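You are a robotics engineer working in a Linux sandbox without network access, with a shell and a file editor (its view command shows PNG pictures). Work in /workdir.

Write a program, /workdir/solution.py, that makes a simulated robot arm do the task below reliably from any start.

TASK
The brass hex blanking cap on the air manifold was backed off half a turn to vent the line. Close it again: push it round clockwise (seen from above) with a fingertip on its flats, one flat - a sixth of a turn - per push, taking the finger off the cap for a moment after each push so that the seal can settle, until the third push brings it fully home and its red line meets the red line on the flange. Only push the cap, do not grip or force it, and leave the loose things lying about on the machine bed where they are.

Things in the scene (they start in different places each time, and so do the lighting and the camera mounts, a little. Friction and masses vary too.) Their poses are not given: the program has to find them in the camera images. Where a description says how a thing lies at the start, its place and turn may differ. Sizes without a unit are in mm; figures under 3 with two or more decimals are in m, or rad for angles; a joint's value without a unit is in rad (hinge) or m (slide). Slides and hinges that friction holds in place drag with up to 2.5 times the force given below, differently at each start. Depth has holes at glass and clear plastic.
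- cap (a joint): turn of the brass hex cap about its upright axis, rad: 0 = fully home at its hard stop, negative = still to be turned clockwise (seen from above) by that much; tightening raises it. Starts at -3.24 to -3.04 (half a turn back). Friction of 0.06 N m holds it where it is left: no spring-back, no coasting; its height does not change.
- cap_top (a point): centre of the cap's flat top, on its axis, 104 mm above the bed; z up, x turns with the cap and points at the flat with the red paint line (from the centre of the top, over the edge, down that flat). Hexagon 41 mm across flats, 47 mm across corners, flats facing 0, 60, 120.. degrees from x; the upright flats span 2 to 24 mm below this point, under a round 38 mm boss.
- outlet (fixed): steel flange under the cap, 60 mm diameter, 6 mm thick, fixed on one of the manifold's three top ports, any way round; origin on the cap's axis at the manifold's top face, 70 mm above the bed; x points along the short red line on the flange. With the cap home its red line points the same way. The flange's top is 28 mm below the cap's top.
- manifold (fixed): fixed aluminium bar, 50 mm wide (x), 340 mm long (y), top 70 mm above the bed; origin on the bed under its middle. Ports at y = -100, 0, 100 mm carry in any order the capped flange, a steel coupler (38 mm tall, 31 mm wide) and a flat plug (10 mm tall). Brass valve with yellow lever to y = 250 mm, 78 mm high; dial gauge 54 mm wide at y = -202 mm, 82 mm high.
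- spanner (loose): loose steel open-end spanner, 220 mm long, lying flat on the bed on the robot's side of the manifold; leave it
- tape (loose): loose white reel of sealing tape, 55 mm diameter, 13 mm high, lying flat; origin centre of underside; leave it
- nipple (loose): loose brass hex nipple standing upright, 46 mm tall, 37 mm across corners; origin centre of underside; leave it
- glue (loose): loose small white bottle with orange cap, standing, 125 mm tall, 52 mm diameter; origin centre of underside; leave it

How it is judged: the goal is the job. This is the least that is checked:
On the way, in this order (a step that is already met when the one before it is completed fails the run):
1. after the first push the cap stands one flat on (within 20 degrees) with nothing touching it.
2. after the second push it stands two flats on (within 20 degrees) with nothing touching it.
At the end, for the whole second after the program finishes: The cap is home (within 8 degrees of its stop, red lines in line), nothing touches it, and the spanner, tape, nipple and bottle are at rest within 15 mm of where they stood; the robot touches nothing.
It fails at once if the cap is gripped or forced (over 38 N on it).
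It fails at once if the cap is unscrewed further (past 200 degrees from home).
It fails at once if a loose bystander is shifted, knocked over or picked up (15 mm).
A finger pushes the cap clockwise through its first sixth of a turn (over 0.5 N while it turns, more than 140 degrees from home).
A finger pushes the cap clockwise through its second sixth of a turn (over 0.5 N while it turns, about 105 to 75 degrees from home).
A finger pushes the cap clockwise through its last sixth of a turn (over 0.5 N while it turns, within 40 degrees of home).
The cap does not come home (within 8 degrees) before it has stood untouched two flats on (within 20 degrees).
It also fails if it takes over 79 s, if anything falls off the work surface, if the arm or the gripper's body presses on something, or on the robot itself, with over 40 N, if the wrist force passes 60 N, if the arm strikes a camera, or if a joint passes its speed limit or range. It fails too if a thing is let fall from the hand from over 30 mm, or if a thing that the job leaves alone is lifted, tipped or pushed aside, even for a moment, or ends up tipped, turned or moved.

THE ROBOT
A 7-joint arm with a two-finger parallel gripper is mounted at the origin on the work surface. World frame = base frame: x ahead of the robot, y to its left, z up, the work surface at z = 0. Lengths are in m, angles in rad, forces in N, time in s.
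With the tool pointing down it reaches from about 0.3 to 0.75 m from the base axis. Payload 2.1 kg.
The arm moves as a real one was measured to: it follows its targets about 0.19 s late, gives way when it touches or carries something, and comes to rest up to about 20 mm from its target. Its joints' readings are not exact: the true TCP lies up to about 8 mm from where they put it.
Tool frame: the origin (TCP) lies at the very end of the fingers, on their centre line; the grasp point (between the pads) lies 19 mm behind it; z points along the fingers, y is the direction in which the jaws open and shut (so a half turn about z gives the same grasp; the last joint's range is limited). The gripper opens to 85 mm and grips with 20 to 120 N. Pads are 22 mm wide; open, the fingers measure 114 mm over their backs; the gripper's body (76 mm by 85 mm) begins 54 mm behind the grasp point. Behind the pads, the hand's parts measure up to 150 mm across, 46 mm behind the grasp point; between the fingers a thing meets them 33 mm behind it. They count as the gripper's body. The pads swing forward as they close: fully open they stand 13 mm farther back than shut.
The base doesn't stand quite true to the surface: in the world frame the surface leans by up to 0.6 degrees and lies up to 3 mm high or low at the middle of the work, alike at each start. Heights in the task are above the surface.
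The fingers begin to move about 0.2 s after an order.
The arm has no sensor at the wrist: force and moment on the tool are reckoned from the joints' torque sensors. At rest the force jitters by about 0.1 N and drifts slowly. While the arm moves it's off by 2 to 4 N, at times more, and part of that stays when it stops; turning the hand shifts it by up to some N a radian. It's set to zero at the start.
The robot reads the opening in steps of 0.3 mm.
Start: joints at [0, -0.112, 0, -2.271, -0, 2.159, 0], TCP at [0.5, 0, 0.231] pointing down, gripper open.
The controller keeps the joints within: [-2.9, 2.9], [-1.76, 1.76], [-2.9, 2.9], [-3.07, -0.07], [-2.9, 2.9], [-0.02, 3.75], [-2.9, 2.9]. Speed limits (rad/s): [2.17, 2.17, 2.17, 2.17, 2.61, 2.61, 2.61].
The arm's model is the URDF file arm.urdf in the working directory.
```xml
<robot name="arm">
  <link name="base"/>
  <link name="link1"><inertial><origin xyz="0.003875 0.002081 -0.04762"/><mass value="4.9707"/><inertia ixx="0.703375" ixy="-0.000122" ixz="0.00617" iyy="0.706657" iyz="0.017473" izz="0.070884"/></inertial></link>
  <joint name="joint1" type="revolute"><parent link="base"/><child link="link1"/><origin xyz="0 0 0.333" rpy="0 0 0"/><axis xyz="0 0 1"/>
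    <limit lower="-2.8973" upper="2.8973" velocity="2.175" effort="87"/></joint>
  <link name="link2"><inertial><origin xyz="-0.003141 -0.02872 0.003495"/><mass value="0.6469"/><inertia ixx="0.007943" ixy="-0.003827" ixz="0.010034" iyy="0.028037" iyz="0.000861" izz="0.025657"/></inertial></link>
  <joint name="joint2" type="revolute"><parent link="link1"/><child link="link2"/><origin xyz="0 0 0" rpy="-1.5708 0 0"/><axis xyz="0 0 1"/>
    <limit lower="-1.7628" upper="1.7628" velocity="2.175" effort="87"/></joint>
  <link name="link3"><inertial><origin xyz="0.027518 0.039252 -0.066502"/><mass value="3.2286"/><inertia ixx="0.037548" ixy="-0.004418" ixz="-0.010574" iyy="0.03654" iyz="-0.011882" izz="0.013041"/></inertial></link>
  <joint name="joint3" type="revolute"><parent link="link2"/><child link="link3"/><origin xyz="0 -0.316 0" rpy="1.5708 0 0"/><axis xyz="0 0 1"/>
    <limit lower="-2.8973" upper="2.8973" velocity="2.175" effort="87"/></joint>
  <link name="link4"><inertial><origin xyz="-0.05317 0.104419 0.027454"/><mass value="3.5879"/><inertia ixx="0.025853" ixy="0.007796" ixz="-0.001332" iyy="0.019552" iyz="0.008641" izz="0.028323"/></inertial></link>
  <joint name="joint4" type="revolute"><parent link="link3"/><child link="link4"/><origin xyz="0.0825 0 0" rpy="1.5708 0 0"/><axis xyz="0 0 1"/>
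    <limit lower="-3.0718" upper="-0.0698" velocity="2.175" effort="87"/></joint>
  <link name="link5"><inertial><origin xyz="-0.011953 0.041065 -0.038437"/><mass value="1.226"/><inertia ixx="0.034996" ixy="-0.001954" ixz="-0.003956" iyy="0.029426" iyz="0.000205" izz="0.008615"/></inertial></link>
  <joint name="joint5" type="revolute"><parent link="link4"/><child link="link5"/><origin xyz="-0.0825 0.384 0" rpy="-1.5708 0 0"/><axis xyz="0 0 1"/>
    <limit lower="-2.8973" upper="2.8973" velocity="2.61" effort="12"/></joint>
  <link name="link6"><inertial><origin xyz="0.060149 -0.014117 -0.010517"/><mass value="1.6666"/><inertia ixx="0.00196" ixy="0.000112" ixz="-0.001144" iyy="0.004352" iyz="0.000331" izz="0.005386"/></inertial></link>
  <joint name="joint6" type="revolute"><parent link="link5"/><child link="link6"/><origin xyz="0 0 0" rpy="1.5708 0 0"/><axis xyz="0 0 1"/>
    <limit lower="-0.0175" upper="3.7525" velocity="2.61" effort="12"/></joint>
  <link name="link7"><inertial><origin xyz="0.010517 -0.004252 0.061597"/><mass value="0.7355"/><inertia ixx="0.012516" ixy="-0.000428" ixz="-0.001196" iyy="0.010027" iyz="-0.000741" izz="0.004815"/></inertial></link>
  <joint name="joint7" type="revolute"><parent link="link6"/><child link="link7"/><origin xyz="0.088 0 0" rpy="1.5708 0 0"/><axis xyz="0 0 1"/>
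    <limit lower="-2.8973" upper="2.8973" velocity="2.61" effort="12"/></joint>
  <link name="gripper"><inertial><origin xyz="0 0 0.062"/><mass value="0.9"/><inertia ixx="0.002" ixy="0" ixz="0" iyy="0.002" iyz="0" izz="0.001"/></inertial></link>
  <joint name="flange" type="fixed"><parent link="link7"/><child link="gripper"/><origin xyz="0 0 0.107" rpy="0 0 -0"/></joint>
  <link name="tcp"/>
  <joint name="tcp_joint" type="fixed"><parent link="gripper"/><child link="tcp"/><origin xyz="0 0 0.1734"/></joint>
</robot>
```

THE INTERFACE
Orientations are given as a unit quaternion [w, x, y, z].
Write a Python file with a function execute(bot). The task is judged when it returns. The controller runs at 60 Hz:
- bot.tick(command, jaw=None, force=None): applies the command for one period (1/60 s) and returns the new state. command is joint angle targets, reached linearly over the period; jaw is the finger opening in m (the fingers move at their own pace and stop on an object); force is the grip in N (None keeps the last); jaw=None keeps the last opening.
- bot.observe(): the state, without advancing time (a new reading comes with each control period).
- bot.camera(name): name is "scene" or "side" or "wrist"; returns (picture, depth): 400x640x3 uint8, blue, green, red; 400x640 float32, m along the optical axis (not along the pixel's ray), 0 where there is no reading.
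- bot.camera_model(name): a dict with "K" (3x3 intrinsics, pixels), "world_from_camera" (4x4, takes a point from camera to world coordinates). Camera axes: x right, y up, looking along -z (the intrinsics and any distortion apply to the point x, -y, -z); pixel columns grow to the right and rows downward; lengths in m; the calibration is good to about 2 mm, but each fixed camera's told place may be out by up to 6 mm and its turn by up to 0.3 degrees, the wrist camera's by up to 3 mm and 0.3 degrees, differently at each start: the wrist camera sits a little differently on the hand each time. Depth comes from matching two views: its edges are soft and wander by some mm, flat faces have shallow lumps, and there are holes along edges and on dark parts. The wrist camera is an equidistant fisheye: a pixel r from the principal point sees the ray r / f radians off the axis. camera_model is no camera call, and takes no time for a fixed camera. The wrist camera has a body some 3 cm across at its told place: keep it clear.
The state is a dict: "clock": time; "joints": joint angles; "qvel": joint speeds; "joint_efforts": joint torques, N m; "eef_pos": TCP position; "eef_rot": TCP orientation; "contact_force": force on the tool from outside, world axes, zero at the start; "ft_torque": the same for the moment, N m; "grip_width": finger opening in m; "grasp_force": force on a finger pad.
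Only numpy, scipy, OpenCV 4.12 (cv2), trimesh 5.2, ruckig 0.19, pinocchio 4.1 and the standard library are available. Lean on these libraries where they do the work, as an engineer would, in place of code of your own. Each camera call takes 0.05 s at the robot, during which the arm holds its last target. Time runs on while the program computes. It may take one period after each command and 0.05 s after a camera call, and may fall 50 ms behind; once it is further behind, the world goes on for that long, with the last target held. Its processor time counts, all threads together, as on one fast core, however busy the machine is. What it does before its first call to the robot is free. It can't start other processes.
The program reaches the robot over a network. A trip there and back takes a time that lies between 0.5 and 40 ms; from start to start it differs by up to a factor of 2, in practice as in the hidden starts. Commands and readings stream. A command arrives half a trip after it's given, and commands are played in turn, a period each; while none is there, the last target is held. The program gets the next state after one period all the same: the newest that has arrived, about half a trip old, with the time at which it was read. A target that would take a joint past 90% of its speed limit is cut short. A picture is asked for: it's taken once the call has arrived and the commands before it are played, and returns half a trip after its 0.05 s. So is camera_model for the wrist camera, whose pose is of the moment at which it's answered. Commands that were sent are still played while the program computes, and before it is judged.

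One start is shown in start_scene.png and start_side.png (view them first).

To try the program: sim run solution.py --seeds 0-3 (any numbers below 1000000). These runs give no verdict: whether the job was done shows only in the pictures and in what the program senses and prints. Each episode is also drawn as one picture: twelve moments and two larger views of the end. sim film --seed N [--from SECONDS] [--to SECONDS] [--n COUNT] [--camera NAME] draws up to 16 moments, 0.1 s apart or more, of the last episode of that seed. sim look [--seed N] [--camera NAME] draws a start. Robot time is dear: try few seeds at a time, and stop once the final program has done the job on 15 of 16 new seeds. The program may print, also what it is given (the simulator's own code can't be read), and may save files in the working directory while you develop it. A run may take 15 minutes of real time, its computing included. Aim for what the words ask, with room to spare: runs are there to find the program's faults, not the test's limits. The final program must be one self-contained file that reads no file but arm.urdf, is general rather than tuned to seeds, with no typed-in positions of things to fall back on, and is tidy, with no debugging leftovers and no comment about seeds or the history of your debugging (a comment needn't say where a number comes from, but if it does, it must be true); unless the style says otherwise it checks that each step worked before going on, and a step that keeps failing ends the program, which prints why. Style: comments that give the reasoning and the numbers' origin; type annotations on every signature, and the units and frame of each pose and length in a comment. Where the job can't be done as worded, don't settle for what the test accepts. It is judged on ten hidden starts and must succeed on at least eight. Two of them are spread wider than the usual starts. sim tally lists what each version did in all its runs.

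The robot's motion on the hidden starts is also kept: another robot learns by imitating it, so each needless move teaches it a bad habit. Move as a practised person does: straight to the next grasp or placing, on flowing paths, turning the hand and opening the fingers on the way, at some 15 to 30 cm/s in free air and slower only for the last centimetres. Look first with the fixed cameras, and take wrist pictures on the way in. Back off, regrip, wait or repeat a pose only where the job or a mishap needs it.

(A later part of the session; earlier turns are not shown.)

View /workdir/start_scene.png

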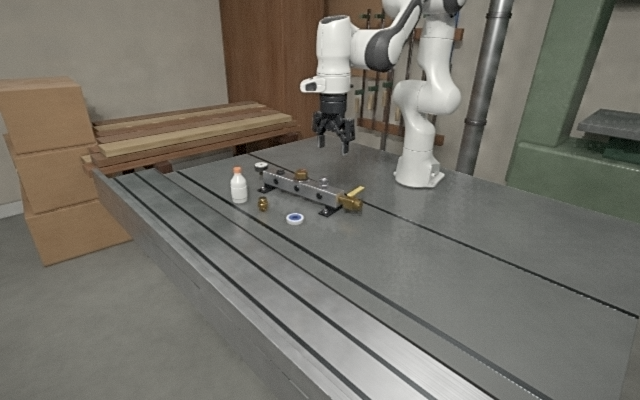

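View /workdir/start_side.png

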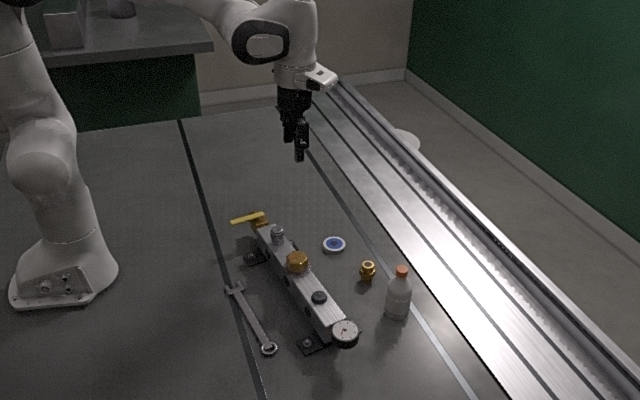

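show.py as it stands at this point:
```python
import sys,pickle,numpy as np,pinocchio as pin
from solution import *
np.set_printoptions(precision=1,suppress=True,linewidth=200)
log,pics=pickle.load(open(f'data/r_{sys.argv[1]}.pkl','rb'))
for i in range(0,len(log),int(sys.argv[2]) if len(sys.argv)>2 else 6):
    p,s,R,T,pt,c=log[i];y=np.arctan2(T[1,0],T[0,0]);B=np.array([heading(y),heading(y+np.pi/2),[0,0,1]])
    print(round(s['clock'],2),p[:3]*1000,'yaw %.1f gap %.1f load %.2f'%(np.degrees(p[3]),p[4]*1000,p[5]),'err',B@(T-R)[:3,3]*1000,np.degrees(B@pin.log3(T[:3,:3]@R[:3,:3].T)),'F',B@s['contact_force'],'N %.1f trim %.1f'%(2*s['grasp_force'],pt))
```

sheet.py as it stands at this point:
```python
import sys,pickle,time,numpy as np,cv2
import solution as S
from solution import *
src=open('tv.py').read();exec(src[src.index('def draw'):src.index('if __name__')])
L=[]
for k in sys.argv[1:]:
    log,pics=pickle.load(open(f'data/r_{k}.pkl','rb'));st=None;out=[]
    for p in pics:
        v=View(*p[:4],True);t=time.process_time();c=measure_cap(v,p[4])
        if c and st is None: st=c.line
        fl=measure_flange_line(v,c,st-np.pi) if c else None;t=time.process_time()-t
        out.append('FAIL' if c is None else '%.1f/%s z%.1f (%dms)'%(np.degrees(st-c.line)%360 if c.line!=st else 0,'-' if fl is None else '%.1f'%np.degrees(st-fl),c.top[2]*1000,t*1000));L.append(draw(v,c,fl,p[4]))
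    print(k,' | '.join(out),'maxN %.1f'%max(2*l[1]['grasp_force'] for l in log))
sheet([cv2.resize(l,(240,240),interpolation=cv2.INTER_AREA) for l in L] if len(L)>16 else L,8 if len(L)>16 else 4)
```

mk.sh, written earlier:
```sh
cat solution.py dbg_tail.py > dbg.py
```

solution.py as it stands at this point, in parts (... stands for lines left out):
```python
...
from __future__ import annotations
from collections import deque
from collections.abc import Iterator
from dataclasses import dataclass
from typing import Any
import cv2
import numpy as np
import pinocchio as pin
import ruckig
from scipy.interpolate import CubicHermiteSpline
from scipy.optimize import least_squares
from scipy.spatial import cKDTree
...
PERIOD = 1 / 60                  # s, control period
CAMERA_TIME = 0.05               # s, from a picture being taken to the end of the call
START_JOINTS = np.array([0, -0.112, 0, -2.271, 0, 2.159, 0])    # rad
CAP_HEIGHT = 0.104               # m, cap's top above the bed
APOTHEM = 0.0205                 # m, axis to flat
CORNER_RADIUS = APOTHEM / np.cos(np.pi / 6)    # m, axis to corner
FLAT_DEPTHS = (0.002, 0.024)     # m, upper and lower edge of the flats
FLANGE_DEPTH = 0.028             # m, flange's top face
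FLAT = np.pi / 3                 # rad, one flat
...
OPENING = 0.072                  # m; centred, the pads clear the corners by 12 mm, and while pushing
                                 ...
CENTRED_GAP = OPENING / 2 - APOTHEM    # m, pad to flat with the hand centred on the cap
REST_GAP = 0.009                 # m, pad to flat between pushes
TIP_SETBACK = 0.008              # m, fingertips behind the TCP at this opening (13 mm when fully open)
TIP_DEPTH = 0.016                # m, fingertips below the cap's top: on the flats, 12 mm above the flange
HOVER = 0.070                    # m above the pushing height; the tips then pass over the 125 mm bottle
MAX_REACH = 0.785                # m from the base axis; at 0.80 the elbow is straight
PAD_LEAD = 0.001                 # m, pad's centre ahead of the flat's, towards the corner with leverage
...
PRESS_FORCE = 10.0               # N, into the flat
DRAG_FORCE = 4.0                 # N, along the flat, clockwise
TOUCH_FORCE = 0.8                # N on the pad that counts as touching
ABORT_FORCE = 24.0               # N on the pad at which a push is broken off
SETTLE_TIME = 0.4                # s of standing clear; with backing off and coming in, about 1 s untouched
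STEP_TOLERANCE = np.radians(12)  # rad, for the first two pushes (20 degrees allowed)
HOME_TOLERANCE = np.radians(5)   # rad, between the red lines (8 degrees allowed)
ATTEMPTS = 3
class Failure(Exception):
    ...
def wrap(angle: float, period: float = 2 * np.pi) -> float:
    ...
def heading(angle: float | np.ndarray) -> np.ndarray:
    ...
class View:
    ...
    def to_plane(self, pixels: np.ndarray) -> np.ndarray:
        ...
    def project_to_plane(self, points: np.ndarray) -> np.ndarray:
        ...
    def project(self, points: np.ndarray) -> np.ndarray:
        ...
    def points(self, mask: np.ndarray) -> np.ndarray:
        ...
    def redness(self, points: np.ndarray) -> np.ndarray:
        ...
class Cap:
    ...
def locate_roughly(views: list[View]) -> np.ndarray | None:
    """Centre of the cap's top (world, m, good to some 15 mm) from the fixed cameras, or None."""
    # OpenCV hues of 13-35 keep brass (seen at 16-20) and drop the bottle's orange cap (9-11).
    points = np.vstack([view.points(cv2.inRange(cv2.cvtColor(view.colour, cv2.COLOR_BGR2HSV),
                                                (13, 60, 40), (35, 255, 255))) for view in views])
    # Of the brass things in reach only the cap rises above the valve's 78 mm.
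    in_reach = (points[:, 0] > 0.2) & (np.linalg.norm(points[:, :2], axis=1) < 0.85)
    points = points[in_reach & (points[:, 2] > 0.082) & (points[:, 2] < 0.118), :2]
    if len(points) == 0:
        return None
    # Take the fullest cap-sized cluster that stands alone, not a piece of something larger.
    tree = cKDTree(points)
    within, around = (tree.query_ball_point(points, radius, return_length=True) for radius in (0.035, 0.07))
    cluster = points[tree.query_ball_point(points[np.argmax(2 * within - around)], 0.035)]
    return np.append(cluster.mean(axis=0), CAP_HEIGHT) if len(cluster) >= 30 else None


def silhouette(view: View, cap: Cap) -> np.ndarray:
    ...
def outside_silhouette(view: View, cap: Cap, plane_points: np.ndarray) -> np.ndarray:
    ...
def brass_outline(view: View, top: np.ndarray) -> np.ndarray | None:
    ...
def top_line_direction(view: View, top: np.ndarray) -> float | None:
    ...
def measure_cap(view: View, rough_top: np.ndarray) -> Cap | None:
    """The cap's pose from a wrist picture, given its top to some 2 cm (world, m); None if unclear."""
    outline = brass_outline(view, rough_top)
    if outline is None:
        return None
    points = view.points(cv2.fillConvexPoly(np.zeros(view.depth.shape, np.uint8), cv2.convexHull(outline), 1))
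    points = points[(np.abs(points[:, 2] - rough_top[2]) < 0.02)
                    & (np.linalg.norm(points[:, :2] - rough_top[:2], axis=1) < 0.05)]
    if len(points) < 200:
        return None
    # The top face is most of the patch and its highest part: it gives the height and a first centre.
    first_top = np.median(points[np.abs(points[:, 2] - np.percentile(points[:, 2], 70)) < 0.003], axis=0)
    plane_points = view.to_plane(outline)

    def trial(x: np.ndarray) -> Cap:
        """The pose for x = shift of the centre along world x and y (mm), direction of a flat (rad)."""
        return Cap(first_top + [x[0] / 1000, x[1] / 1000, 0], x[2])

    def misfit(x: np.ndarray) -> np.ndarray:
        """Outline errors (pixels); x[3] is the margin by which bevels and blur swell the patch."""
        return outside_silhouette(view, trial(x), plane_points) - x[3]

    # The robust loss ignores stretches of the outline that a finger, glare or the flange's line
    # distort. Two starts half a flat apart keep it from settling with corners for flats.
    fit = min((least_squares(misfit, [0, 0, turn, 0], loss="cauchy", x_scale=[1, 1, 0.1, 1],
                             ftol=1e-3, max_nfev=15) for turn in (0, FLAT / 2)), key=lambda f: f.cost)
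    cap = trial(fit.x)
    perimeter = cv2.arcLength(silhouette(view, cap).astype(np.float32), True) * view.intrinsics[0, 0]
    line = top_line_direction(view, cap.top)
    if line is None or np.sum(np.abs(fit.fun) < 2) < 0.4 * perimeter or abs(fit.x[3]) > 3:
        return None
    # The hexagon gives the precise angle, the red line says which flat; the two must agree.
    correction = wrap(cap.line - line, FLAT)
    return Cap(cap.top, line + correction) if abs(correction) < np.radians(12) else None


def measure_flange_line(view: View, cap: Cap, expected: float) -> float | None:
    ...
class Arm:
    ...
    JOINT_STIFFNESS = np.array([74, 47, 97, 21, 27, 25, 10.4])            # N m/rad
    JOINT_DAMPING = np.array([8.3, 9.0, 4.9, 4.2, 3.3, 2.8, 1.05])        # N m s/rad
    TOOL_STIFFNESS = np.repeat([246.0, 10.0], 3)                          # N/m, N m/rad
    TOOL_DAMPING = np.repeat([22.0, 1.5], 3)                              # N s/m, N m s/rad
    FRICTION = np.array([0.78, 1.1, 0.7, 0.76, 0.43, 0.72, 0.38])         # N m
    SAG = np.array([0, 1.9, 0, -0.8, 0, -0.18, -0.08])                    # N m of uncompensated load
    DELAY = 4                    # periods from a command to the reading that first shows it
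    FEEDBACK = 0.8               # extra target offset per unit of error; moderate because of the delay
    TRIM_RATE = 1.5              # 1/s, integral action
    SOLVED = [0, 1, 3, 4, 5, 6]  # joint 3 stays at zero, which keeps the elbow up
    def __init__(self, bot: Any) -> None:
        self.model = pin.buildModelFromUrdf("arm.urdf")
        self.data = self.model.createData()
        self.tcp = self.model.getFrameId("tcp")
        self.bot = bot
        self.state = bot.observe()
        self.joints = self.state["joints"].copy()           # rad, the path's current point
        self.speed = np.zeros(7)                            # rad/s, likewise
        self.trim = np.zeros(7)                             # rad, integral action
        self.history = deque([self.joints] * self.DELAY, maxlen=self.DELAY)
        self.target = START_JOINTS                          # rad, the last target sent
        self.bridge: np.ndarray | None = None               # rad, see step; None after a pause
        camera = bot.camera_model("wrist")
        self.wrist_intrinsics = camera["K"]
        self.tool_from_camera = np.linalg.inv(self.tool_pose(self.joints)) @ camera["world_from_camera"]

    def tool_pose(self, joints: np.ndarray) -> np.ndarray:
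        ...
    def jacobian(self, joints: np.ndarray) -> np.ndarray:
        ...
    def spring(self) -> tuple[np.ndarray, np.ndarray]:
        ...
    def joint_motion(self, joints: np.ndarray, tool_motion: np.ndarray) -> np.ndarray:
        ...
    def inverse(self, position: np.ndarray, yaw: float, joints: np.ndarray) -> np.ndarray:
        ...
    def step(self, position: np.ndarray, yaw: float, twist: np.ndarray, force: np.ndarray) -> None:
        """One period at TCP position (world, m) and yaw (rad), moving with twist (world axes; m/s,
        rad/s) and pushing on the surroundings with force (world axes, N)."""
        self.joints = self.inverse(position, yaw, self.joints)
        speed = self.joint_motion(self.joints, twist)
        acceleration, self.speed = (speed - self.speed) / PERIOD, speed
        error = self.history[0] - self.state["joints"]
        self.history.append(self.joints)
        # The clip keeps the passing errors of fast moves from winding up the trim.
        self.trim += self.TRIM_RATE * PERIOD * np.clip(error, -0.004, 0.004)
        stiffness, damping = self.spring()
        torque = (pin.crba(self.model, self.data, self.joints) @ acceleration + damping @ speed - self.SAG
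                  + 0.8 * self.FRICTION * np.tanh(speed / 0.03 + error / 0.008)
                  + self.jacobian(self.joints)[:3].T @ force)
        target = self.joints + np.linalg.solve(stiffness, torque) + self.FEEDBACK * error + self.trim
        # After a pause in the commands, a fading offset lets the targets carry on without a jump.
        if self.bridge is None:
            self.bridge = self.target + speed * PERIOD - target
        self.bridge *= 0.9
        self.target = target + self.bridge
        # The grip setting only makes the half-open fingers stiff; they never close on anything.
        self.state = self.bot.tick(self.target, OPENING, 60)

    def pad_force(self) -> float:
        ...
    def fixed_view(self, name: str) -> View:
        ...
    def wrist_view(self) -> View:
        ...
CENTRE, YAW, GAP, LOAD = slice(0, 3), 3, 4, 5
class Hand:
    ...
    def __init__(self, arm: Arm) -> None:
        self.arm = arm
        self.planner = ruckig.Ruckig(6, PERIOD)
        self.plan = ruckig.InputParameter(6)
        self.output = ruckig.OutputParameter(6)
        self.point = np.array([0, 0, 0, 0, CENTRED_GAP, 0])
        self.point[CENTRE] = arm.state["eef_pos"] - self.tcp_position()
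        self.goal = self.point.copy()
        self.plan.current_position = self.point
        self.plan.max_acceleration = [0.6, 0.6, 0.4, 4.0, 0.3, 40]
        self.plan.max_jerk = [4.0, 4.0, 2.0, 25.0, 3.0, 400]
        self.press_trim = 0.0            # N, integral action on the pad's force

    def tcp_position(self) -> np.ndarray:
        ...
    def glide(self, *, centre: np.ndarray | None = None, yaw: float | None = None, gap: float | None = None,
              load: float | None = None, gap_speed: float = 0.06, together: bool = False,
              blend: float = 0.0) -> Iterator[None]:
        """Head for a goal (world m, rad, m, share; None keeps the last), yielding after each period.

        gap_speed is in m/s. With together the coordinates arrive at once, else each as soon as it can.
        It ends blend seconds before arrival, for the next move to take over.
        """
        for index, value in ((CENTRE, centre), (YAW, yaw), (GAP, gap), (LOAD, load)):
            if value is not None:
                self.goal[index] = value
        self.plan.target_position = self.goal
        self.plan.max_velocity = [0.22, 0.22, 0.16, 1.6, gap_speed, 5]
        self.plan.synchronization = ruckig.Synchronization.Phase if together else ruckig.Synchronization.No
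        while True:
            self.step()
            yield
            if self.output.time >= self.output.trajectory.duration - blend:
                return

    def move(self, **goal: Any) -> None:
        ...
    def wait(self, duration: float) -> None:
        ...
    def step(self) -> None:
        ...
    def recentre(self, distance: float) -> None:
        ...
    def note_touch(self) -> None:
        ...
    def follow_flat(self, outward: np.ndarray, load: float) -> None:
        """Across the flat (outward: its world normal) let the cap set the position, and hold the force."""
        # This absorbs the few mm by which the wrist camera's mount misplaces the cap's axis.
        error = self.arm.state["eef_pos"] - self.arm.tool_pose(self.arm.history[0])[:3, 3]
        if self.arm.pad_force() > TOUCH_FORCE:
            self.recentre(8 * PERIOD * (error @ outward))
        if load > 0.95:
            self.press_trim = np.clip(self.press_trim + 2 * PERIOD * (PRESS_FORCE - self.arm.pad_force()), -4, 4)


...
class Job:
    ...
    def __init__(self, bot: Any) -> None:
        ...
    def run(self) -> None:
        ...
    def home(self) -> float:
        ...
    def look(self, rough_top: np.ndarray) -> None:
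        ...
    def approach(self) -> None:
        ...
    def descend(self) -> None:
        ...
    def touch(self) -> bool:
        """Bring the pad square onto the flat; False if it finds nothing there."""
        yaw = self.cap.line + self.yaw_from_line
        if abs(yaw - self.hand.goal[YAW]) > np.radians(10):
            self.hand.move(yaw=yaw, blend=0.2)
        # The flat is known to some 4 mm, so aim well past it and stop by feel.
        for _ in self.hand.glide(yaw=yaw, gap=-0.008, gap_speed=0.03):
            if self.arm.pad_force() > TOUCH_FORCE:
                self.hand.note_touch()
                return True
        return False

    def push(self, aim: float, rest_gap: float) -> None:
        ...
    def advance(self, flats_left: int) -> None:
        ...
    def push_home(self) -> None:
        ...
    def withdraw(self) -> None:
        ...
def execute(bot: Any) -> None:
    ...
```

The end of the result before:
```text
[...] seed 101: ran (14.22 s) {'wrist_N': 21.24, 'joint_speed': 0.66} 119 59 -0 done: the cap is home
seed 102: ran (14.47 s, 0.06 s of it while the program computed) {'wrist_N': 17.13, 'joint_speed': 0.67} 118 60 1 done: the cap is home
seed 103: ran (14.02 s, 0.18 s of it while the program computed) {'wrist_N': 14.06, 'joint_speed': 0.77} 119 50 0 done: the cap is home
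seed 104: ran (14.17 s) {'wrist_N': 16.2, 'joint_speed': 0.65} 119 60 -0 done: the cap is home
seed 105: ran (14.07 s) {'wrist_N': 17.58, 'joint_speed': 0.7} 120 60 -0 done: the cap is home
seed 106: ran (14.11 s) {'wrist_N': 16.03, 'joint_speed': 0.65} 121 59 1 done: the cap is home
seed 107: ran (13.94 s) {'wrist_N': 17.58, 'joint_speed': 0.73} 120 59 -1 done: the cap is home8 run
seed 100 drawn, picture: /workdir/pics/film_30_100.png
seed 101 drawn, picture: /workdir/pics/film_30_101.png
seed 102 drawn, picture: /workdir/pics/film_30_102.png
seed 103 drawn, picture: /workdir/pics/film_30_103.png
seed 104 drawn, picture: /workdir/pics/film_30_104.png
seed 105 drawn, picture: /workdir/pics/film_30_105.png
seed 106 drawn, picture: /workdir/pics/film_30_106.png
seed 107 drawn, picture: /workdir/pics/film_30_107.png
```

```bash
cd /workdir; sh mk.sh; sim run dbg.py --seeds 103 | tee o1.txt; k=$(grep ' log ' o1.txt | awk '{print $2}'); python show.py $k 6 | sed -n '22,105p'; python sheet.py $k
```

```text
seed 103: ran (13.83 s)
  peaks (forces smoothed over 0.04 s; joint_speed as a share of its limit): {'wrist_N': 14.0, 'joint_speed': 0.77}
  printed:
    cap stands 119 degrees from home
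    cap stands 50 degrees from home
    cap stands 0 degrees from home
    done: the cap is home
    log 638_-127
seed 103 drawn, picture: /workdir/pics/film_31_103.png
1 run
2.29 [ 654.4 -125.3  109.7] yaw 71.6 gap 2.5 load 0.00 err [0.5 0.8 0.3] [-0.1 -0.   0.1] F [ 0.3  2.5 -1. ] N 0.0 trim 0.0
2.39 [ 654.4 -125.3  109.7] yaw 71.6 gap -0.5 load 0.00 err [ 0.5  1.  -0.5] [ 0.  -0.   0.1] F [1.5 6.4 2.8] N 4.4 trim 0.0
2.49 [ 652.9 -124.8  109.7] yaw 71.6 gap -2.7 load 0.11 err [ 0.4  4.  -0.8] [0.5 0.1 0.1] F [ 1.1  5.9 -0.5] N 3.6 trim 0.0
2.59 [ 650.2 -123.9  109.7] yaw 71.6 gap -2.3 load 0.50 err [ 0.4  2.3 -0.9] [0.7 0.1 0.1] F [0.5 7.9 0.3] N 6.2 trim 0.0
2.69 [ 649.7 -123.7  109.7] yaw 71.6 gap -0.5 load 0.90 err [ 0.5 -1.7 -0.7] [0.5 0.1 0.1] F [-0.6  9.4 -0.1] N 7.5 trim 0.0
2.79 [ 651.7 -124.4  109.7] yaw 71.5 gap -0.0 load 1.00 err [ 1.  -2.9 -0.2] [-0.2 -0.   0.1] F [-1.8  9.8 -2.1] N 7.3 trim 0.4
2.89 [ 653.2 -124.9  109.7] yaw 70.2 gap -0.0 load 1.00 err [ 1.3 -0.8  0.1] [-0.4 -0.1  0.5] F [-2.8  8.7 -3.3] N 6.3 trim 1.0
2.99 [ 653.4 -125.   109.7] yaw 66.7 gap -0.0 load 1.00 err [ 1.4 -0.   0.2] [-0.4 -0.1  1. ] F [-1.9 10.1 -4.4] N 7.9 trim 1.8
3.09 [ 653.4 -125.   109.7] yaw 60.9 gap -0.0 load 1.00 err [ 1.3 -0.4  0.1] [-0.3 -0.1  1.2] F [-0.5 11.4 -4.8] N 9.4 trim 2.0
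3.19 [ 653.6 -125.2  109.7] yaw 52.9 gap -0.0 load 1.00 err [ 1.2 -0.7  0.1] [-0.3 -0.1  1.2] F [ 0.1 11.6 -4.2] N 9.5 trim 2.1
3.29 [ 654.1 -125.6  109.7] yaw 43.8 gap -0.0 load 1.00 err [ 1.2 -1.1  0.1] [-0.3 -0.2  0.9] F [-1.3 13.5 -1.8] N 12.2 trim 2.0
3.39 [ 654.6 -126.2  109.7] yaw 34.7 gap -0.0 load 1.00 err [ 1.2 -1.2 -0.1] [-0.2 -0.2  0.5] F [-3.9 14.9  0.6] N 13.8 trim 1.4
3.49 [ 655.  -126.9  109.7] yaw 26.0 gap -0.0 load 1.00 err [ 1.  -0.9 -0.1] [-0.1 -0.1  0.3] F [-2.9 12.7 -1.5] N 12.3 trim 0.8
3.59 [ 655.2 -127.5  109.7] yaw 19.1 gap -0.0 load 1.00 err [ 0.9 -0.8 -0.2] [-0.  -0.1 -0.2] F [-2.8 11.6 -0.2] N 11.7 trim 0.4
3.69 [ 655.4 -128.   109.7] yaw 14.5 gap -0.0 load 1.00 err [ 0.7 -0.7 -0.2] [ 0.   0.  -0.6] F [-2.6 10.9  0.4] N 11.2 trim 0.1
3.79 [ 655.5 -128.5  109.7] yaw 12.2 gap -0.0 load 1.00 err [ 0.7 -0.4 -0.3] [ 0.   0.1 -0.7] F [-2.4 10.8  0. ] N 11.1 trim -0.1
3.89 [ 655.5 -128.7  109.7] yaw 11.6 gap -0.0 load 1.00 err [ 0.8 -0.1 -0.3] [ 0.   0.1 -0.7] F [-2.5 11.4  0.8] N 11.2 trim -0.3
3.99 [ 655.5 -128.7  109.7] yaw 11.6 gap -0.0 load 0.98 err [ 0.8  0.  -0.3] [ 0.   0.1 -0.5] F [-2.1 11.4  0.5] N 11.2 trim -0.6
4.09 [ 655.5 -128.7  109.7] yaw 11.6 gap -0.0 load 0.72 err [ 0.8  0.  -0.3] [ 0.   0.1 -0.4] F [-1.1 11.1 -0.4] N 11.0 trim -0.6
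4.19 [ 655.5 -128.6  109.7] yaw 11.6 gap -0.0 load 0.27 err [ 0.8  0.2 -0.4] [ 0.1  0.1 -0.4] F [-0.6  8.6  0. ] N 8.6 trim -0.6
4.29 [ 655.5 -128.4  109.7] yaw 11.6 gap 0.1 load 0.02 err [ 0.8  0.5 -0.5] [ 0.1  0.1 -0.4] F [-0.   4.8  1.1] N 4.8 trim -0.6
4.39 [ 655.5 -128.4  109.7] yaw 11.6 gap 1.6 load 0.00 err [ 0.7  0.  -0.6] [ 0.1  0.1 -0.4] F [1.3 1.8 0.7] N 1.6 trim -0.6
4.49 [ 655.5 -128.4  109.7] yaw 11.6 gap 5.3 load 0.00 err [ 1.1 -2.  -0.6] [ 0.  -0.  -0.3] F [ 1.6 -0.6  0.3] N 0.0 trim -0.6
4.59 [ 655.5 -128.4  109.7] yaw 11.6 gap 8.3 load 0.00 err [ 0.9 -3.1 -0.7] [-0.  -0.2 -0.1] F [ 1.  -0.5  0. ] N 0.0 trim -0.6
4.69 [ 655.5 -128.4  109.7] yaw 11.6 gap 9.0 load 0.00 err [-0.  -1.9 -0.5] [ 0.  -0.1 -0. ] F [ 0.9 -0.3 -0.2] N 0.0 trim -0.6
4.86 [ 655.5 -128.4  109.7] yaw 11.6 gap 9.0 load 0.00 err [ 0.2 -1.5 -0.1] [-0.  -0.1 -0. ] F [ 1.1 -0.9 -0.1] N 0.0 trim -0.6
4.96 [ 655.5 -128.4  109.7] yaw 11.6 gap 9.0 load 0.00 err [ 0.2 -1.5 -0.1] [-0.  -0.1 -0. ] F [ 1.  -0.9 -0.1] N 0.0 trim -0.6
5.06 [ 655.5 -128.4  109.7] yaw 11.6 gap 9.0 load 0.00 err [ 0.2 -1.5 -0.1] [-0.  -0.1 -0. ] F [ 1.1 -0.7 -0.1] N 0.0 trim -0.6
5.16 [ 655.5 -128.4  109.7] yaw 11.6 gap 9.0 load 0.00 err [ 0.2 -1.5 -0.1] [-0.  -0.1 -0. ] F [ 1.1 -0.8 -0.5] N 0.0 trim -0.6
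5.26 [ 655.5 -128.4  109.7] yaw 11.5 gap 8.7 load 0.00 err [ 0.2 -1.4 -0.1] [-0.  -0.1 -0. ] F [ 1.2 -0.9 -0.5] N 0.0 trim -0.6
5.36 [ 655.5 -128.4  109.7] yaw 10.9 gap 6.5 load 0.00 err [ 0.2 -0.4 -0.1] [-0.  -0.1  0.2] F [ 1.2 -0.2 -0.6] N 0.0 trim -0.6
5.46 [ 655.5 -128.4  109.7] yaw 10.8 gap 3.5 load 0.00 err [-0.2  0.7  0.1] [-0.1 -0.1 -0.2] F [ 0.6  0.1 -0.4] N 0.0 trim -0.6
5.56 [ 655.5 -128.4  109.7] yaw 10.8 gap 0.5 load 0.00 err [-0.3  1.1  1. ] [-0.1 -0.2 -0.4] F [ 0.7 -0.  -0.7] N 0.0 trim -0.6
5.66 [ 655.8 -130.3  109.7] yaw 10.8 gap -0.5 load 0.00 err [-0.5  1.2  1.8] [-0.1 -0.2 -0.3] F [ 3.3  5.5 -2.8] N 7.2 trim -0.6
5.76 [ 655.5 -128.7  109.7] yaw 10.8 gap -2.7 load 0.11 err [-0.4  4.2  1.6] [ 0.1 -0.  -0.2] F [0.7 4.3 0. ] N 3.9 trim -0.6
5.86 [ 655.  -125.8  109.7] yaw 10.8 gap -2.3 load 0.50 err [-0.3  2.4  1.5] [ 0.1  0.1 -0.1] F [-0.6  4.7  1.1] N 4.2 trim -0.6
5.96 [ 654.9 -125.2  109.7] yaw 10.8 gap -0.5 load 0.90 err [-0.2 -1.6  1.6] [ 0.1  0.1 -0.1] F [-1.5  5.1  1.2] N 4.9 trim -0.6
6.06 [ 655.2 -127.1  109.7] yaw 10.6 gap -0.0 load 1.00 err [-0.1 -2.6  1.6] [ 0.1  0.  -0.1] F [-3.2  8.   1. ] N 7.5 trim 0.0
6.16 [ 655.5 -128.6  109.7] yaw 9.3 gap -0.0 load 1.00 err [ 0.  -0.8  1.7] [0.1 0.  0.3] F [-3.3  9.   1.3] N 8.8 trim 0.3
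6.26 [ 655.5 -128.9  109.7] yaw 5.8 gap -0.0 load 1.00 err [ 0.4 -0.1  1.7] [0.1 0.  0.9] F [-4.4 11.8  2.7] N 11.4 trim 0.4
6.36 [ 655.5 -129.   109.7] yaw -0.0 gap -0.0 load 1.00 err [ 0.2 -0.3  1.7] [0.1 0.1 1.1] F [-3.4 11.7  0.8] N 11.4 trim 0.0
6.46 [ 655.5 -129.3  109.7] yaw -8.0 gap -0.0 load 1.00 err [ 0.2 -0.6  1.7] [0.1 0.1 1.1] F [-3.9 11.8  2.5] N 10.8 trim -0.2
6.56 [ 655.4 -129.9  109.7] yaw -17.0 gap -0.0 load 1.00 err [ 0.2 -0.9  1.7] [0.  0.1 0.9] F [-4.7  9.4  1.7] N 10.0 trim -0.3
6.66 [ 655.1 -130.5  109.7] yaw -26.2 gap -0.0 load 1.00 err [ 0.2 -0.9  1.7] [0.  0.  0.5] F [-5.1  7.9  2.4] N 9.4 trim -0.2
6.76 [ 654.7 -131.1  109.7] yaw -34.7 gap -0.0 load 1.00 err [ 0.2 -0.9  1.7] [0.  0.  0.4] F [-5.1  7.1  2.4] N 9.0 trim -0.1
6.86 [ 654.3 -131.7  109.7] yaw -41.4 gap -0.0 load 1.00 err [ 0.2 -0.9  1.7] [ 0.   0.  -0.1] F [-5.3  8.7  2.8] N 9.8 trim 0.1
6.96 [ 653.8 -132.1  109.7] yaw -45.8 gap -0.0 load 1.00 err [ 0.4 -0.7  1.6] [ 0.1  0.  -0.5] F [-5.2  9.5  2.7] N 9.9 trim 0.1
7.06 [ 653.5 -132.4  109.7] yaw -47.9 gap -0.0 load 1.00 err [ 0.6 -0.3  1.6] [ 0.   0.  -0.6] F [-4.9  9.6  3.4] N 9.8 trim 0.1
7.16 [ 653.4 -132.5  109.7] yaw -48.4 gap -0.0 load 1.00 err [0.8 0.  1.6] [ 0.   0.  -0.6] F [-4.4  9.4  4.1] N 9.1 trim 0.2
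7.26 [ 653.5 -132.5  109.7] yaw -48.4 gap -0.0 load 0.98 err [0.9 0.1 1.6] [ 0.   0.  -0.5] F [-4.4  9.4  4. ] N 9.2 trim 0.4
7.36 [ 653.5 -132.5  109.7] yaw -48.4 gap -0.0 load 0.72 err [0.9 0.  1.6] [ 0.   0.  -0.4] F [-3.6  9.5  3.4] N 9.4 trim 0.5
7.46 [ 653.5 -132.4  109.7] yaw -48.4 gap -0.0 load 0.27 err [0.8 0.3 1.6] [ 0.1  0.  -0.4] F [-2.3  7.   2.8] N 6.9 trim 0.5
7.56 [ 653.8 -132.2  109.7] yaw -48.4 gap 0.1 load 0.02 err [0.6 0.6 1.6] [ 0.1  0.  -0.3] F [0.5 2.8 2.1] N 2.9 trim 0.5
7.66 [ 653.8 -132.2  109.7] yaw -48.4 gap 1.6 load 0.00 err [0.4 0.1 1.4] [ 0.1 -0.  -0.3] F [1.9 0.2 0.2] N 0.7 trim 0.5
7.76 [ 653.8 -132.2  109.7] yaw -48.4 gap 5.3 load 0.00 err [-1.1 -1.6 -0.2] [-0.   0.1 -0.1] F [ 1.8 -1.  -0.5] N 0.0 trim 0.5
7.86 [ 653.8 -132.2  109.7] yaw -48.4 gap 8.3 load 0.00 err [-2.9 -1.7 -2.5] [-0.1  0.2  0.2] F [ 0.4 -0.9 -1.7] N 0.0 trim 0.5
7.96 [ 653.8 -132.2  109.7] yaw -48.4 gap 9.0 load 0.00 err [-2.4  0.1 -3. ] [0.  0.1 0.2] F [ 0.8 -0.4 -1.7] N 0.0 trim 0.5
8.12 [ 653.8 -132.2  109.7] yaw -48.4 gap 9.0 load 0.00 err [-0.2  0.4 -1.7] [ 0.1 -0.1  0.1] F [ 1.4 -1.2 -1.1] N 0.0 trim 0.5
8.22 [ 653.8 -132.2  109.7] yaw -48.4 gap 9.0 load 0.00 err [-0.1  0.3 -1.6] [ 0.1 -0.1  0.1] F [ 0.9 -0.8 -1.1] N 0.0 trim 0.5
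8.32 [ 653.8 -132.2  109.7] yaw -48.4 gap 9.0 load 0.00 err [-0.1  0.3 -1.6] [ 0.1 -0.1  0.1] F [ 1.  -0.9 -1.2] N 0.0 trim 0.5
8.42 [ 653.8 -132.2  109.7] yaw -48.4 gap 9.0 load 0.00 err [-0.1  0.3 -1.6] [ 0.1 -0.1  0.1] F [ 1.1 -1.  -1.1] N 0.0 trim 0.5
8.52 [ 653.8 -132.2  109.7] yaw -48.5 gap 8.7 load 0.00 err [-0.1  0.4 -1.6] [ 0.1 -0.1  0.1] F [ 1.1 -1.  -1. ] N 0.0 trim 0.5
8.62 [ 653.8 -132.2  109.7] yaw -49.6 gap 6.5 load 0.00 err [ 0.1  1.3 -1.6] [ 0.1 -0.1  0.4] F [ 0.7 -0.9 -1.3] N 0.0 trim 0.5
8.72 [ 653.8 -132.2  109.7] yaw -51.3 gap 3.5 load 0.00 err [ 0.8  2.1 -1.8] [ 0.1 -0.1  0.4] F [ 0.3 -1.  -0.8] N 0.0 trim 0.5
8.82 [ 653.8 -132.2  109.7] yaw -52.1 gap 0.5 load 0.00 err [ 0.6  1.  -2.2] [-0.1  0.1 -0.2] F [ 0.3  0.2 -1.1] N 0.0 trim 0.5
8.92 [ 652.2 -133.4  109.7] yaw -52.1 gap -0.5 load 0.00 err [ 0.5  1.  -2.2] [ 0.   0.  -0.5] F [ 1.3  4.6 -5.2] N 5.5 trim 0.5
9.02 [ 653.4 -132.5  109.7] yaw -52.1 gap -2.7 load 0.11 err [ 0.7  3.9 -2.4] [ 0.3 -0.3 -0.2] F [ 3.   3.4 -3.4] N 4.0 trim 0.5
9.12 [ 655.7 -130.7  109.7] yaw -52.1 gap -2.3 load 0.50 err [ 0.8  2.3 -2.4] [ 0.3 -0.3 -0.1] F [ 3.6  4.4 -3.8] N 5.0 trim 0.5
9.22 [ 656.  -130.5  109.7] yaw -52.1 gap -0.5 load 0.90 err [ 1.  -1.7 -2.4] [ 0.3 -0.3 -0.1] F [ 1.2  6.8 -3.9] N 7.0 trim 0.5
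9.32 [ 654.5 -131.7  109.7] yaw -52.3 gap -0.0 load 1.00 err [ 1.2 -2.7 -2.3] [ 0.1 -0.1 -0.2] F [-1.5  9.  -3.2] N 9.3 trim 0.8
9.42 [ 653.2 -132.6  109.7] yaw -53.6 gap -0.0 load 1.00 err [ 1.4 -0.8 -2.3] [ 0.  -0.   0.3] F [-3.   9.6 -3.1] N 9.9 trim 0.8
9.52 [ 653.1 -132.7  109.7] yaw -57.1 gap -0.0 load 1.00 err [ 1.8  0.1 -2.4] [ 0. -0.  1.] F [-4.5  9.4 -0.5] N 9.3 trim 1.0
9.62 [ 653.1 -132.7  109.7] yaw -62.9 gap -0.0 load 1.00 err [ 1.6 -0.5 -2.3] [-0.   0.1  1.2] F [-4.3 11.3 -2.7] N 11.9 trim 0.7
9.72 [ 652.8 -132.8  109.7] yaw -70.9 gap -0.0 load 1.00 err [ 1.7 -0.8 -2.3] [-0.1  0.1  1.2] F [-4.4  9.5 -0.5] N 10.6 trim 0.5
9.82 [ 652.3 -132.9  109.7] yaw -79.9 gap -0.0 load 1.00 err [ 1.6 -1.  -2.3] [-0.1  0.1  1. ] F [-3.1  7.3  0.3] N 9.7 trim 0.4
9.92 [ 651.6 -133.   109.7] yaw -89.0 gap -0.0 load 1.00 err [ 1.4 -1.1 -2.2] [-0.1  0.1  0.6] F [-2.   7.2 -1.3] N 9.4 trim 0.5
10.02 [ 650.9 -132.9  109.7] yaw -97.2 gap -0.0 load 1.00 err [ 1.3 -1.  -2.2] [-0.2  0.1  0.3] F [-2.   6.9 -0.1] N 8.4 trim 0.7
10.12 [ 650.2 -132.8  109.7] yaw -103.3 gap -0.0 load 1.00 err [ 1.1 -0.9 -2.1] [-0.3  0.1 -0.2] F [-1.2  6.6 -0.1] N 8.3 trim 1.0
10.22 [ 649.7 -132.7  109.7] yaw -107.1 gap -0.0 load 1.00 err [-0.2 -0.1 -2.1] [-0.2  0.1 -0.3] F [-1.5  8.  -1.3] N 10.6 trim 1.1
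10.32 [ 649.9 -132.7  109.7] yaw -108.7 gap -0.0 load 1.00 err [-1.2  0.5 -2.3] [-0.1  0.1 -0.3] F [-2.5  8.5 -0.4] N 10.5 trim 1.0
10.42 [ 650.2 -132.8  109.7] yaw -108.9 gap -0.0 load 1.00 err [-1.4  0.2 -2.3] [-0.1  0.1 -0.2] F [-3.3  9.1 -1.2] N 11.3 trim 0.8
10.52 [ 650.2 -132.8  109.7] yaw -108.9 gap -0.0 load 0.93 err [-1.3 -0.  -2.3] [-0.1  0.1 -0.1] F [-3.   8.9 -1.3] N 11.3 trim 0.6
10.62 [ 650.2 -132.8  109.7] yaw -108.9 gap -0.0 load 0.57 err [-1.4  0.  -2.2] [-0.1  0.1 -0.1] F [-3.2  8.5 -1.7] N 10.8 trim 0.6
10.72 [ 650.3 -132.9  109.7] yaw -108.9 gap -0.0 load 0.15 err [-1.5  0.3 -2.1] [-0.   0.1 -0.1] F [-1.9  5.5 -2.6] N 7.9 trim 0.6
638_-127 0.0/- z109.7 (49ms) | 60.9/- z109.1 (45ms) | 123.8/173.5 z109.1 (50ms) | 173.7/174.3 z109.1 (49ms) maxN 13.8
```

```bash
cd /workdir; python - <<'E'
import ast
s=s0=open('/workdir/solution.py').read()
def rep(a,b):
    global s
    assert s.count(a)==1,a
    s=s.replace(a,b)
rep("    # Of the brass things in reach only the cap rises above the valve's 78 mm.\n","    # Of the brass things in reach only the cap rises above the valve's 78 mm (limits: world, m).\n")
rep("    # Take the fullest cap-sized cluster that stands alone, not a piece of something larger.\n","    # Take the fullest cap-sized cluster (radius 0.035 m) that stands alone, not part of something larger.\n")
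rep("    points = points[(np.abs(points[:, 2] - rough_top[2])","    # Keep what lies within 0.02 m of the expected height and 0.05 m of the expected axis.\n    points = points[(np.abs(points[:, 2] - rough_top[2])")
rep("    # The top face is most of the patch and its highest part: it gives the height and a first centre.\n","    # The top face is most of the patch and its highest part: a slab of 0.003 m to either side of it\n    # gives the height and a first centre (world, m).\n")
rep("        self.tool_from_camera = ","        # 4x4, m: the wrist camera's told mount on the hand.\n        self.tool_from_camera = ")
rep("errors of fast moves from winding up","errors (rad) of fast moves from winding up")
rep("        torque = (pin.crba","        # Friction is made up for in the direction of travel (rad/s) or, at rest, of the error (rad);\n        # only to 80 %, as too much would set the arm hunting.\n        torque = (pin.crba")
rep("        self.plan.max_acceleration = ","        # Limits are in each coordinate's unit per s^2 and s^3; gentler in z, lest the descent overshoot.\n        self.plan.max_acceleration = ")
rep("1.6, gap_speed, 5]\n","1.6, gap_speed, 5]     # m/s, rad/s, m/s, 1/s\n")
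rep("misplaces the cap's axis.\n","misplaces the cap's axis.\n        # The error is in the world frame (m); the gains 8 and 2 are in 1/s, the trim's limit in N.\n")
rep("so aim well past it and stop by feel.","so aim 0.008 m past it and stop by feel.")
assert ast.dump(ast.parse(s))==ast.dump(ast.parse(s0));print('same code')
open('/workdir/solution.py','w').write(s)
E
sim run solution.py --seeds 108-115 > fin2.txt; grep -v 'drawn\|printed' fin2.txt | sed 's/peaks.*: {/{/' | tr -d '\n' | sed 's/seed /\nseed /g; s/  */ /g; s/cap stands //g; s/ degrees from home//g'; echo
python - <<'E'
import cv2,numpy as np
F=[l.split()[-1] for f in('fin1.txt','fin2.txt') for l in open(f) if 'drawn' in l]
A=[cv2.imread(f) for f in F];g=lambda L:np.vstack([np.hstack(L[i:i+4]) for i in range(0,16,4)])
cv2.imwrite('w.png',g([cv2.resize(a[850:970,240:360],None,fx=3,fy=3,interpolation=cv2.INTER_CUBIC) for a in A]))
cv2.imwrite('s.png',g([np.vstack([a[40:190,50:250],a[490:640,950:1150]]).reshape(2,150,200,3).transpose(1,0,2,3).reshape(150,400,3) for a in A]))
E
sim tally
```

View /workdir/w.png

View /workdir/s.png

```text
same code

seed 108: ran (13.85 s) {'wrist_N': 14.67, 'joint_speed': 0.7} 119 59 -1 done: the cap is home
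seed 109: ran (14.24 s) {'wrist_N': 19.67, 'joint_speed': 0.66} 119 58 1 done: the cap is home
seed 110: ran (14.31 s) {'wrist_N': 19.23, 'joint_speed': 0.66} 119 58 1 done: the cap is home
seed 111: ran (14.15 s, 0.19 s of it while the program computed) {'wrist_N': 17.96, 'joint_speed': 0.66} 120 60 -1 done: the cap is home
seed 112: ran (14.5 s) {'wrist_N': 16.63, 'joint_speed': 0.66} 120 60 -0 done: the cap is home
seed 113: ran (14.21 s) {'wrist_N': 16.38, 'joint_speed': 0.71} 120 60 -1 done: the cap is home
seed 114: ran (14.17 s) {'wrist_N': 20.41, 'joint_speed': 0.66} 120 60 0 done: the cap is home
seed 115: ran (13.99 s) {'wrist_N': 20.15, 'joint_speed': 0.76} 119 57 1 done: the cap is home8 run
version 1, probe0.py: 6 runs, on seeds 0-5; peak wrist force 0 N, highest fall 0 mm, largest shift of a thing to be left alone 0 mm
version 2, probe1.py: 2 runs, on seeds 1-2; peak wrist force 1 N, highest fall 0 mm, largest shift of a thing to be left alone 0 mm
version 3, probe2.py: 1 runs, on seeds 1; peak wrist force 15 N, highest fall 0 mm, largest shift of a thing to be left alone 0 mm
version 4, dbg.py: 2 runs, on seeds 0-1; peak wrist force 18 N, highest fall 0 mm, largest shift of a thing to be left alone 0 mm
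version 5, dbg.py: 8 runs, on seeds 2-9; peak wrist force 20 N, highest fall 0 mm, largest shift of a thing to be left alone 0 mm
version 6, f1.py: 1 runs, on seeds 10; peak wrist force 15 N, highest fall 0 mm, largest shift of a thing to be left alone 0 mm
version 7, f2.py: 1 runs, on seeds 11; peak wrist force 7 N, highest fall 0 mm, largest shift of a thing to be left alone 0 mm
version 8, f2.py: 1 runs, on seeds 11; peak wrist force 16 N, highest fall 0 mm, largest shift of a thing to be left alone 0 mm
version 9, solution.py: 8 runs, on seeds 100-107; peak wrist force 21 N, highest fall 0 mm, largest shift of a thing to be left alone 0 mm
version 10, dbg.py: 1 runs, on seeds 103; peak wrist force 14 N, highest fall 0 mm, largest shift of a thing to be left alone 0 mm
version 11, solution.py as it stands: 8 runs, on seeds 108-115; peak wrist force 20 N, highest fall 0 mm, largest shift of a thing to be left alone 0 mm
```

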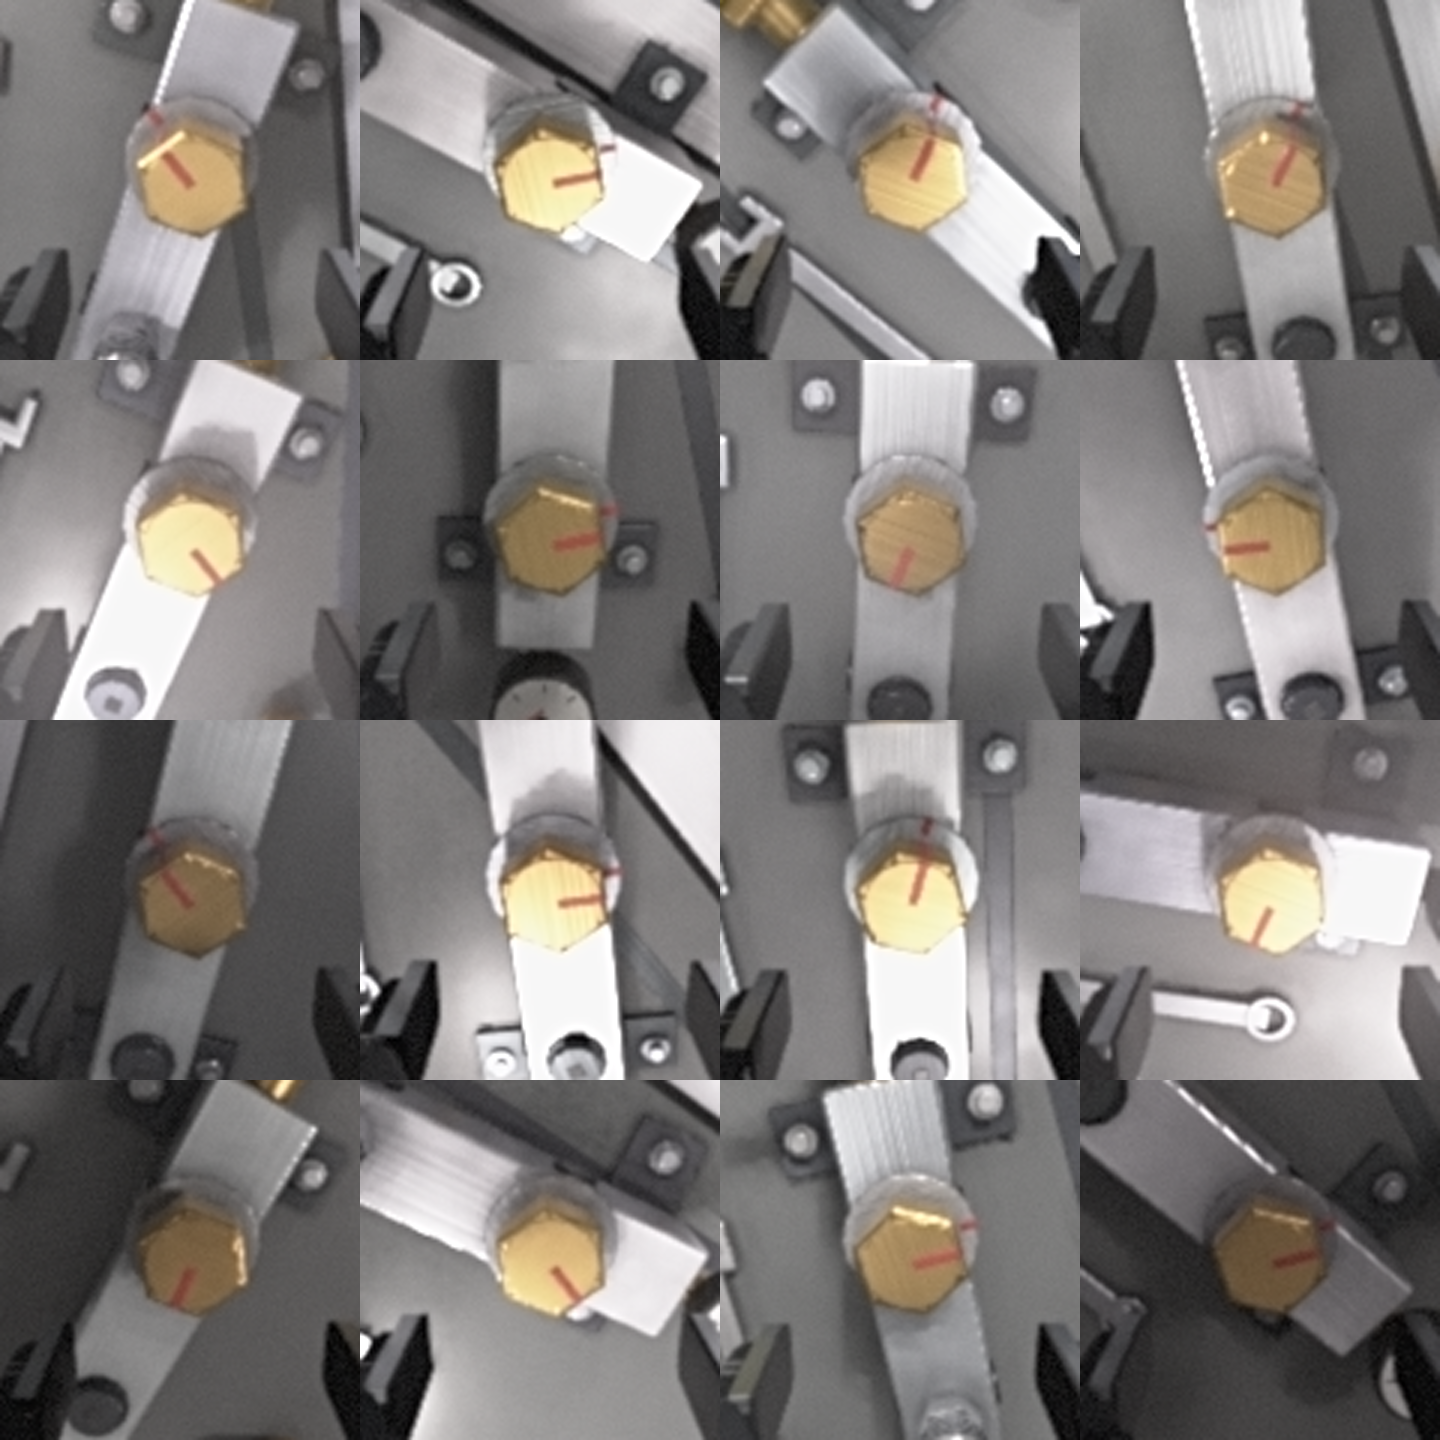

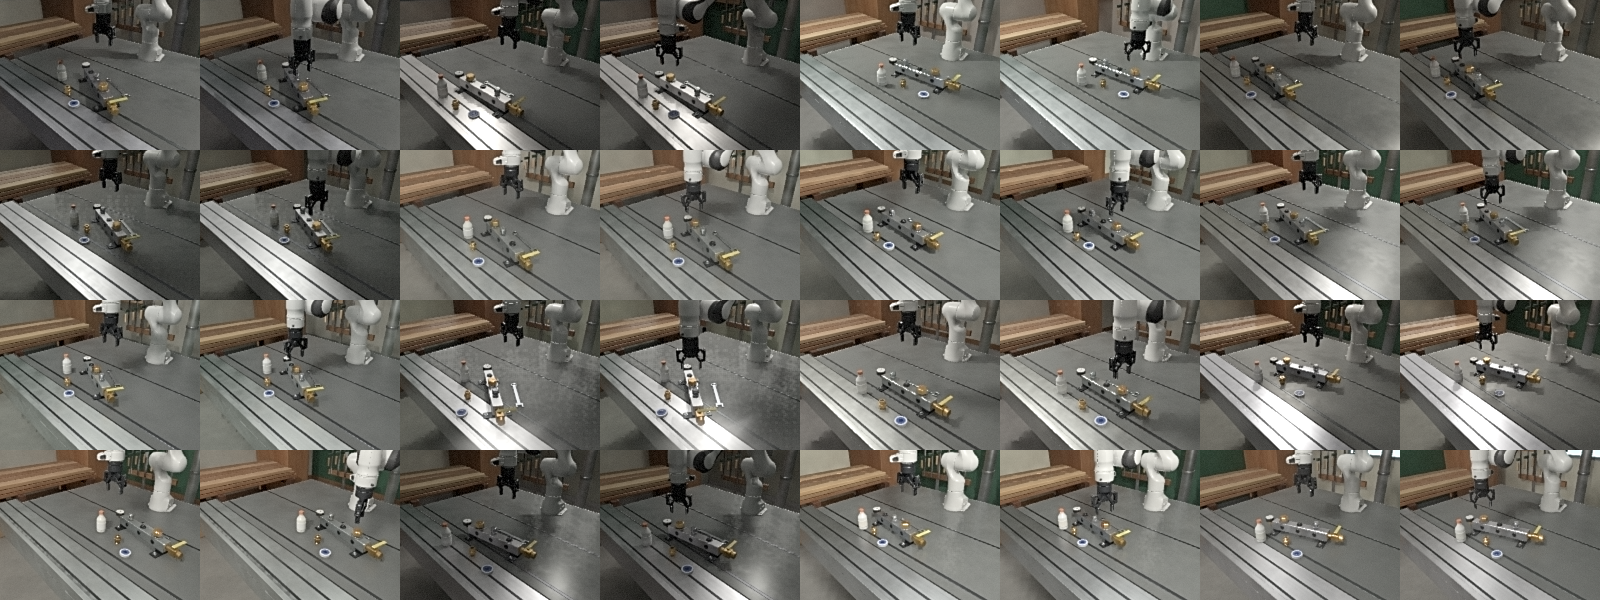

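```bash
cd /workdir; mkdir -p dev; for f in *.py *.txt *.sh *.npy w.png s.png c.png d.png data; do [ "$f" = solution.py ] || mv "$f" dev/; done; rm -rf __pycache__; ls; tail -12 solution.py
```

```text
arm.urdf
dev
pics
solution.py
start_scene.png
start_side.png
            self.hand.wait(0.1)


def execute(bot: Any) -> None:
    """Close the cap and leave the hand above it; print why if that cannot be done."""
    job = Job(bot)
    try:
        job.run()
        print("done: the cap is home")
    except Failure as failure:
        print(f"stopped: {failure}")
    job.withdraw()
```

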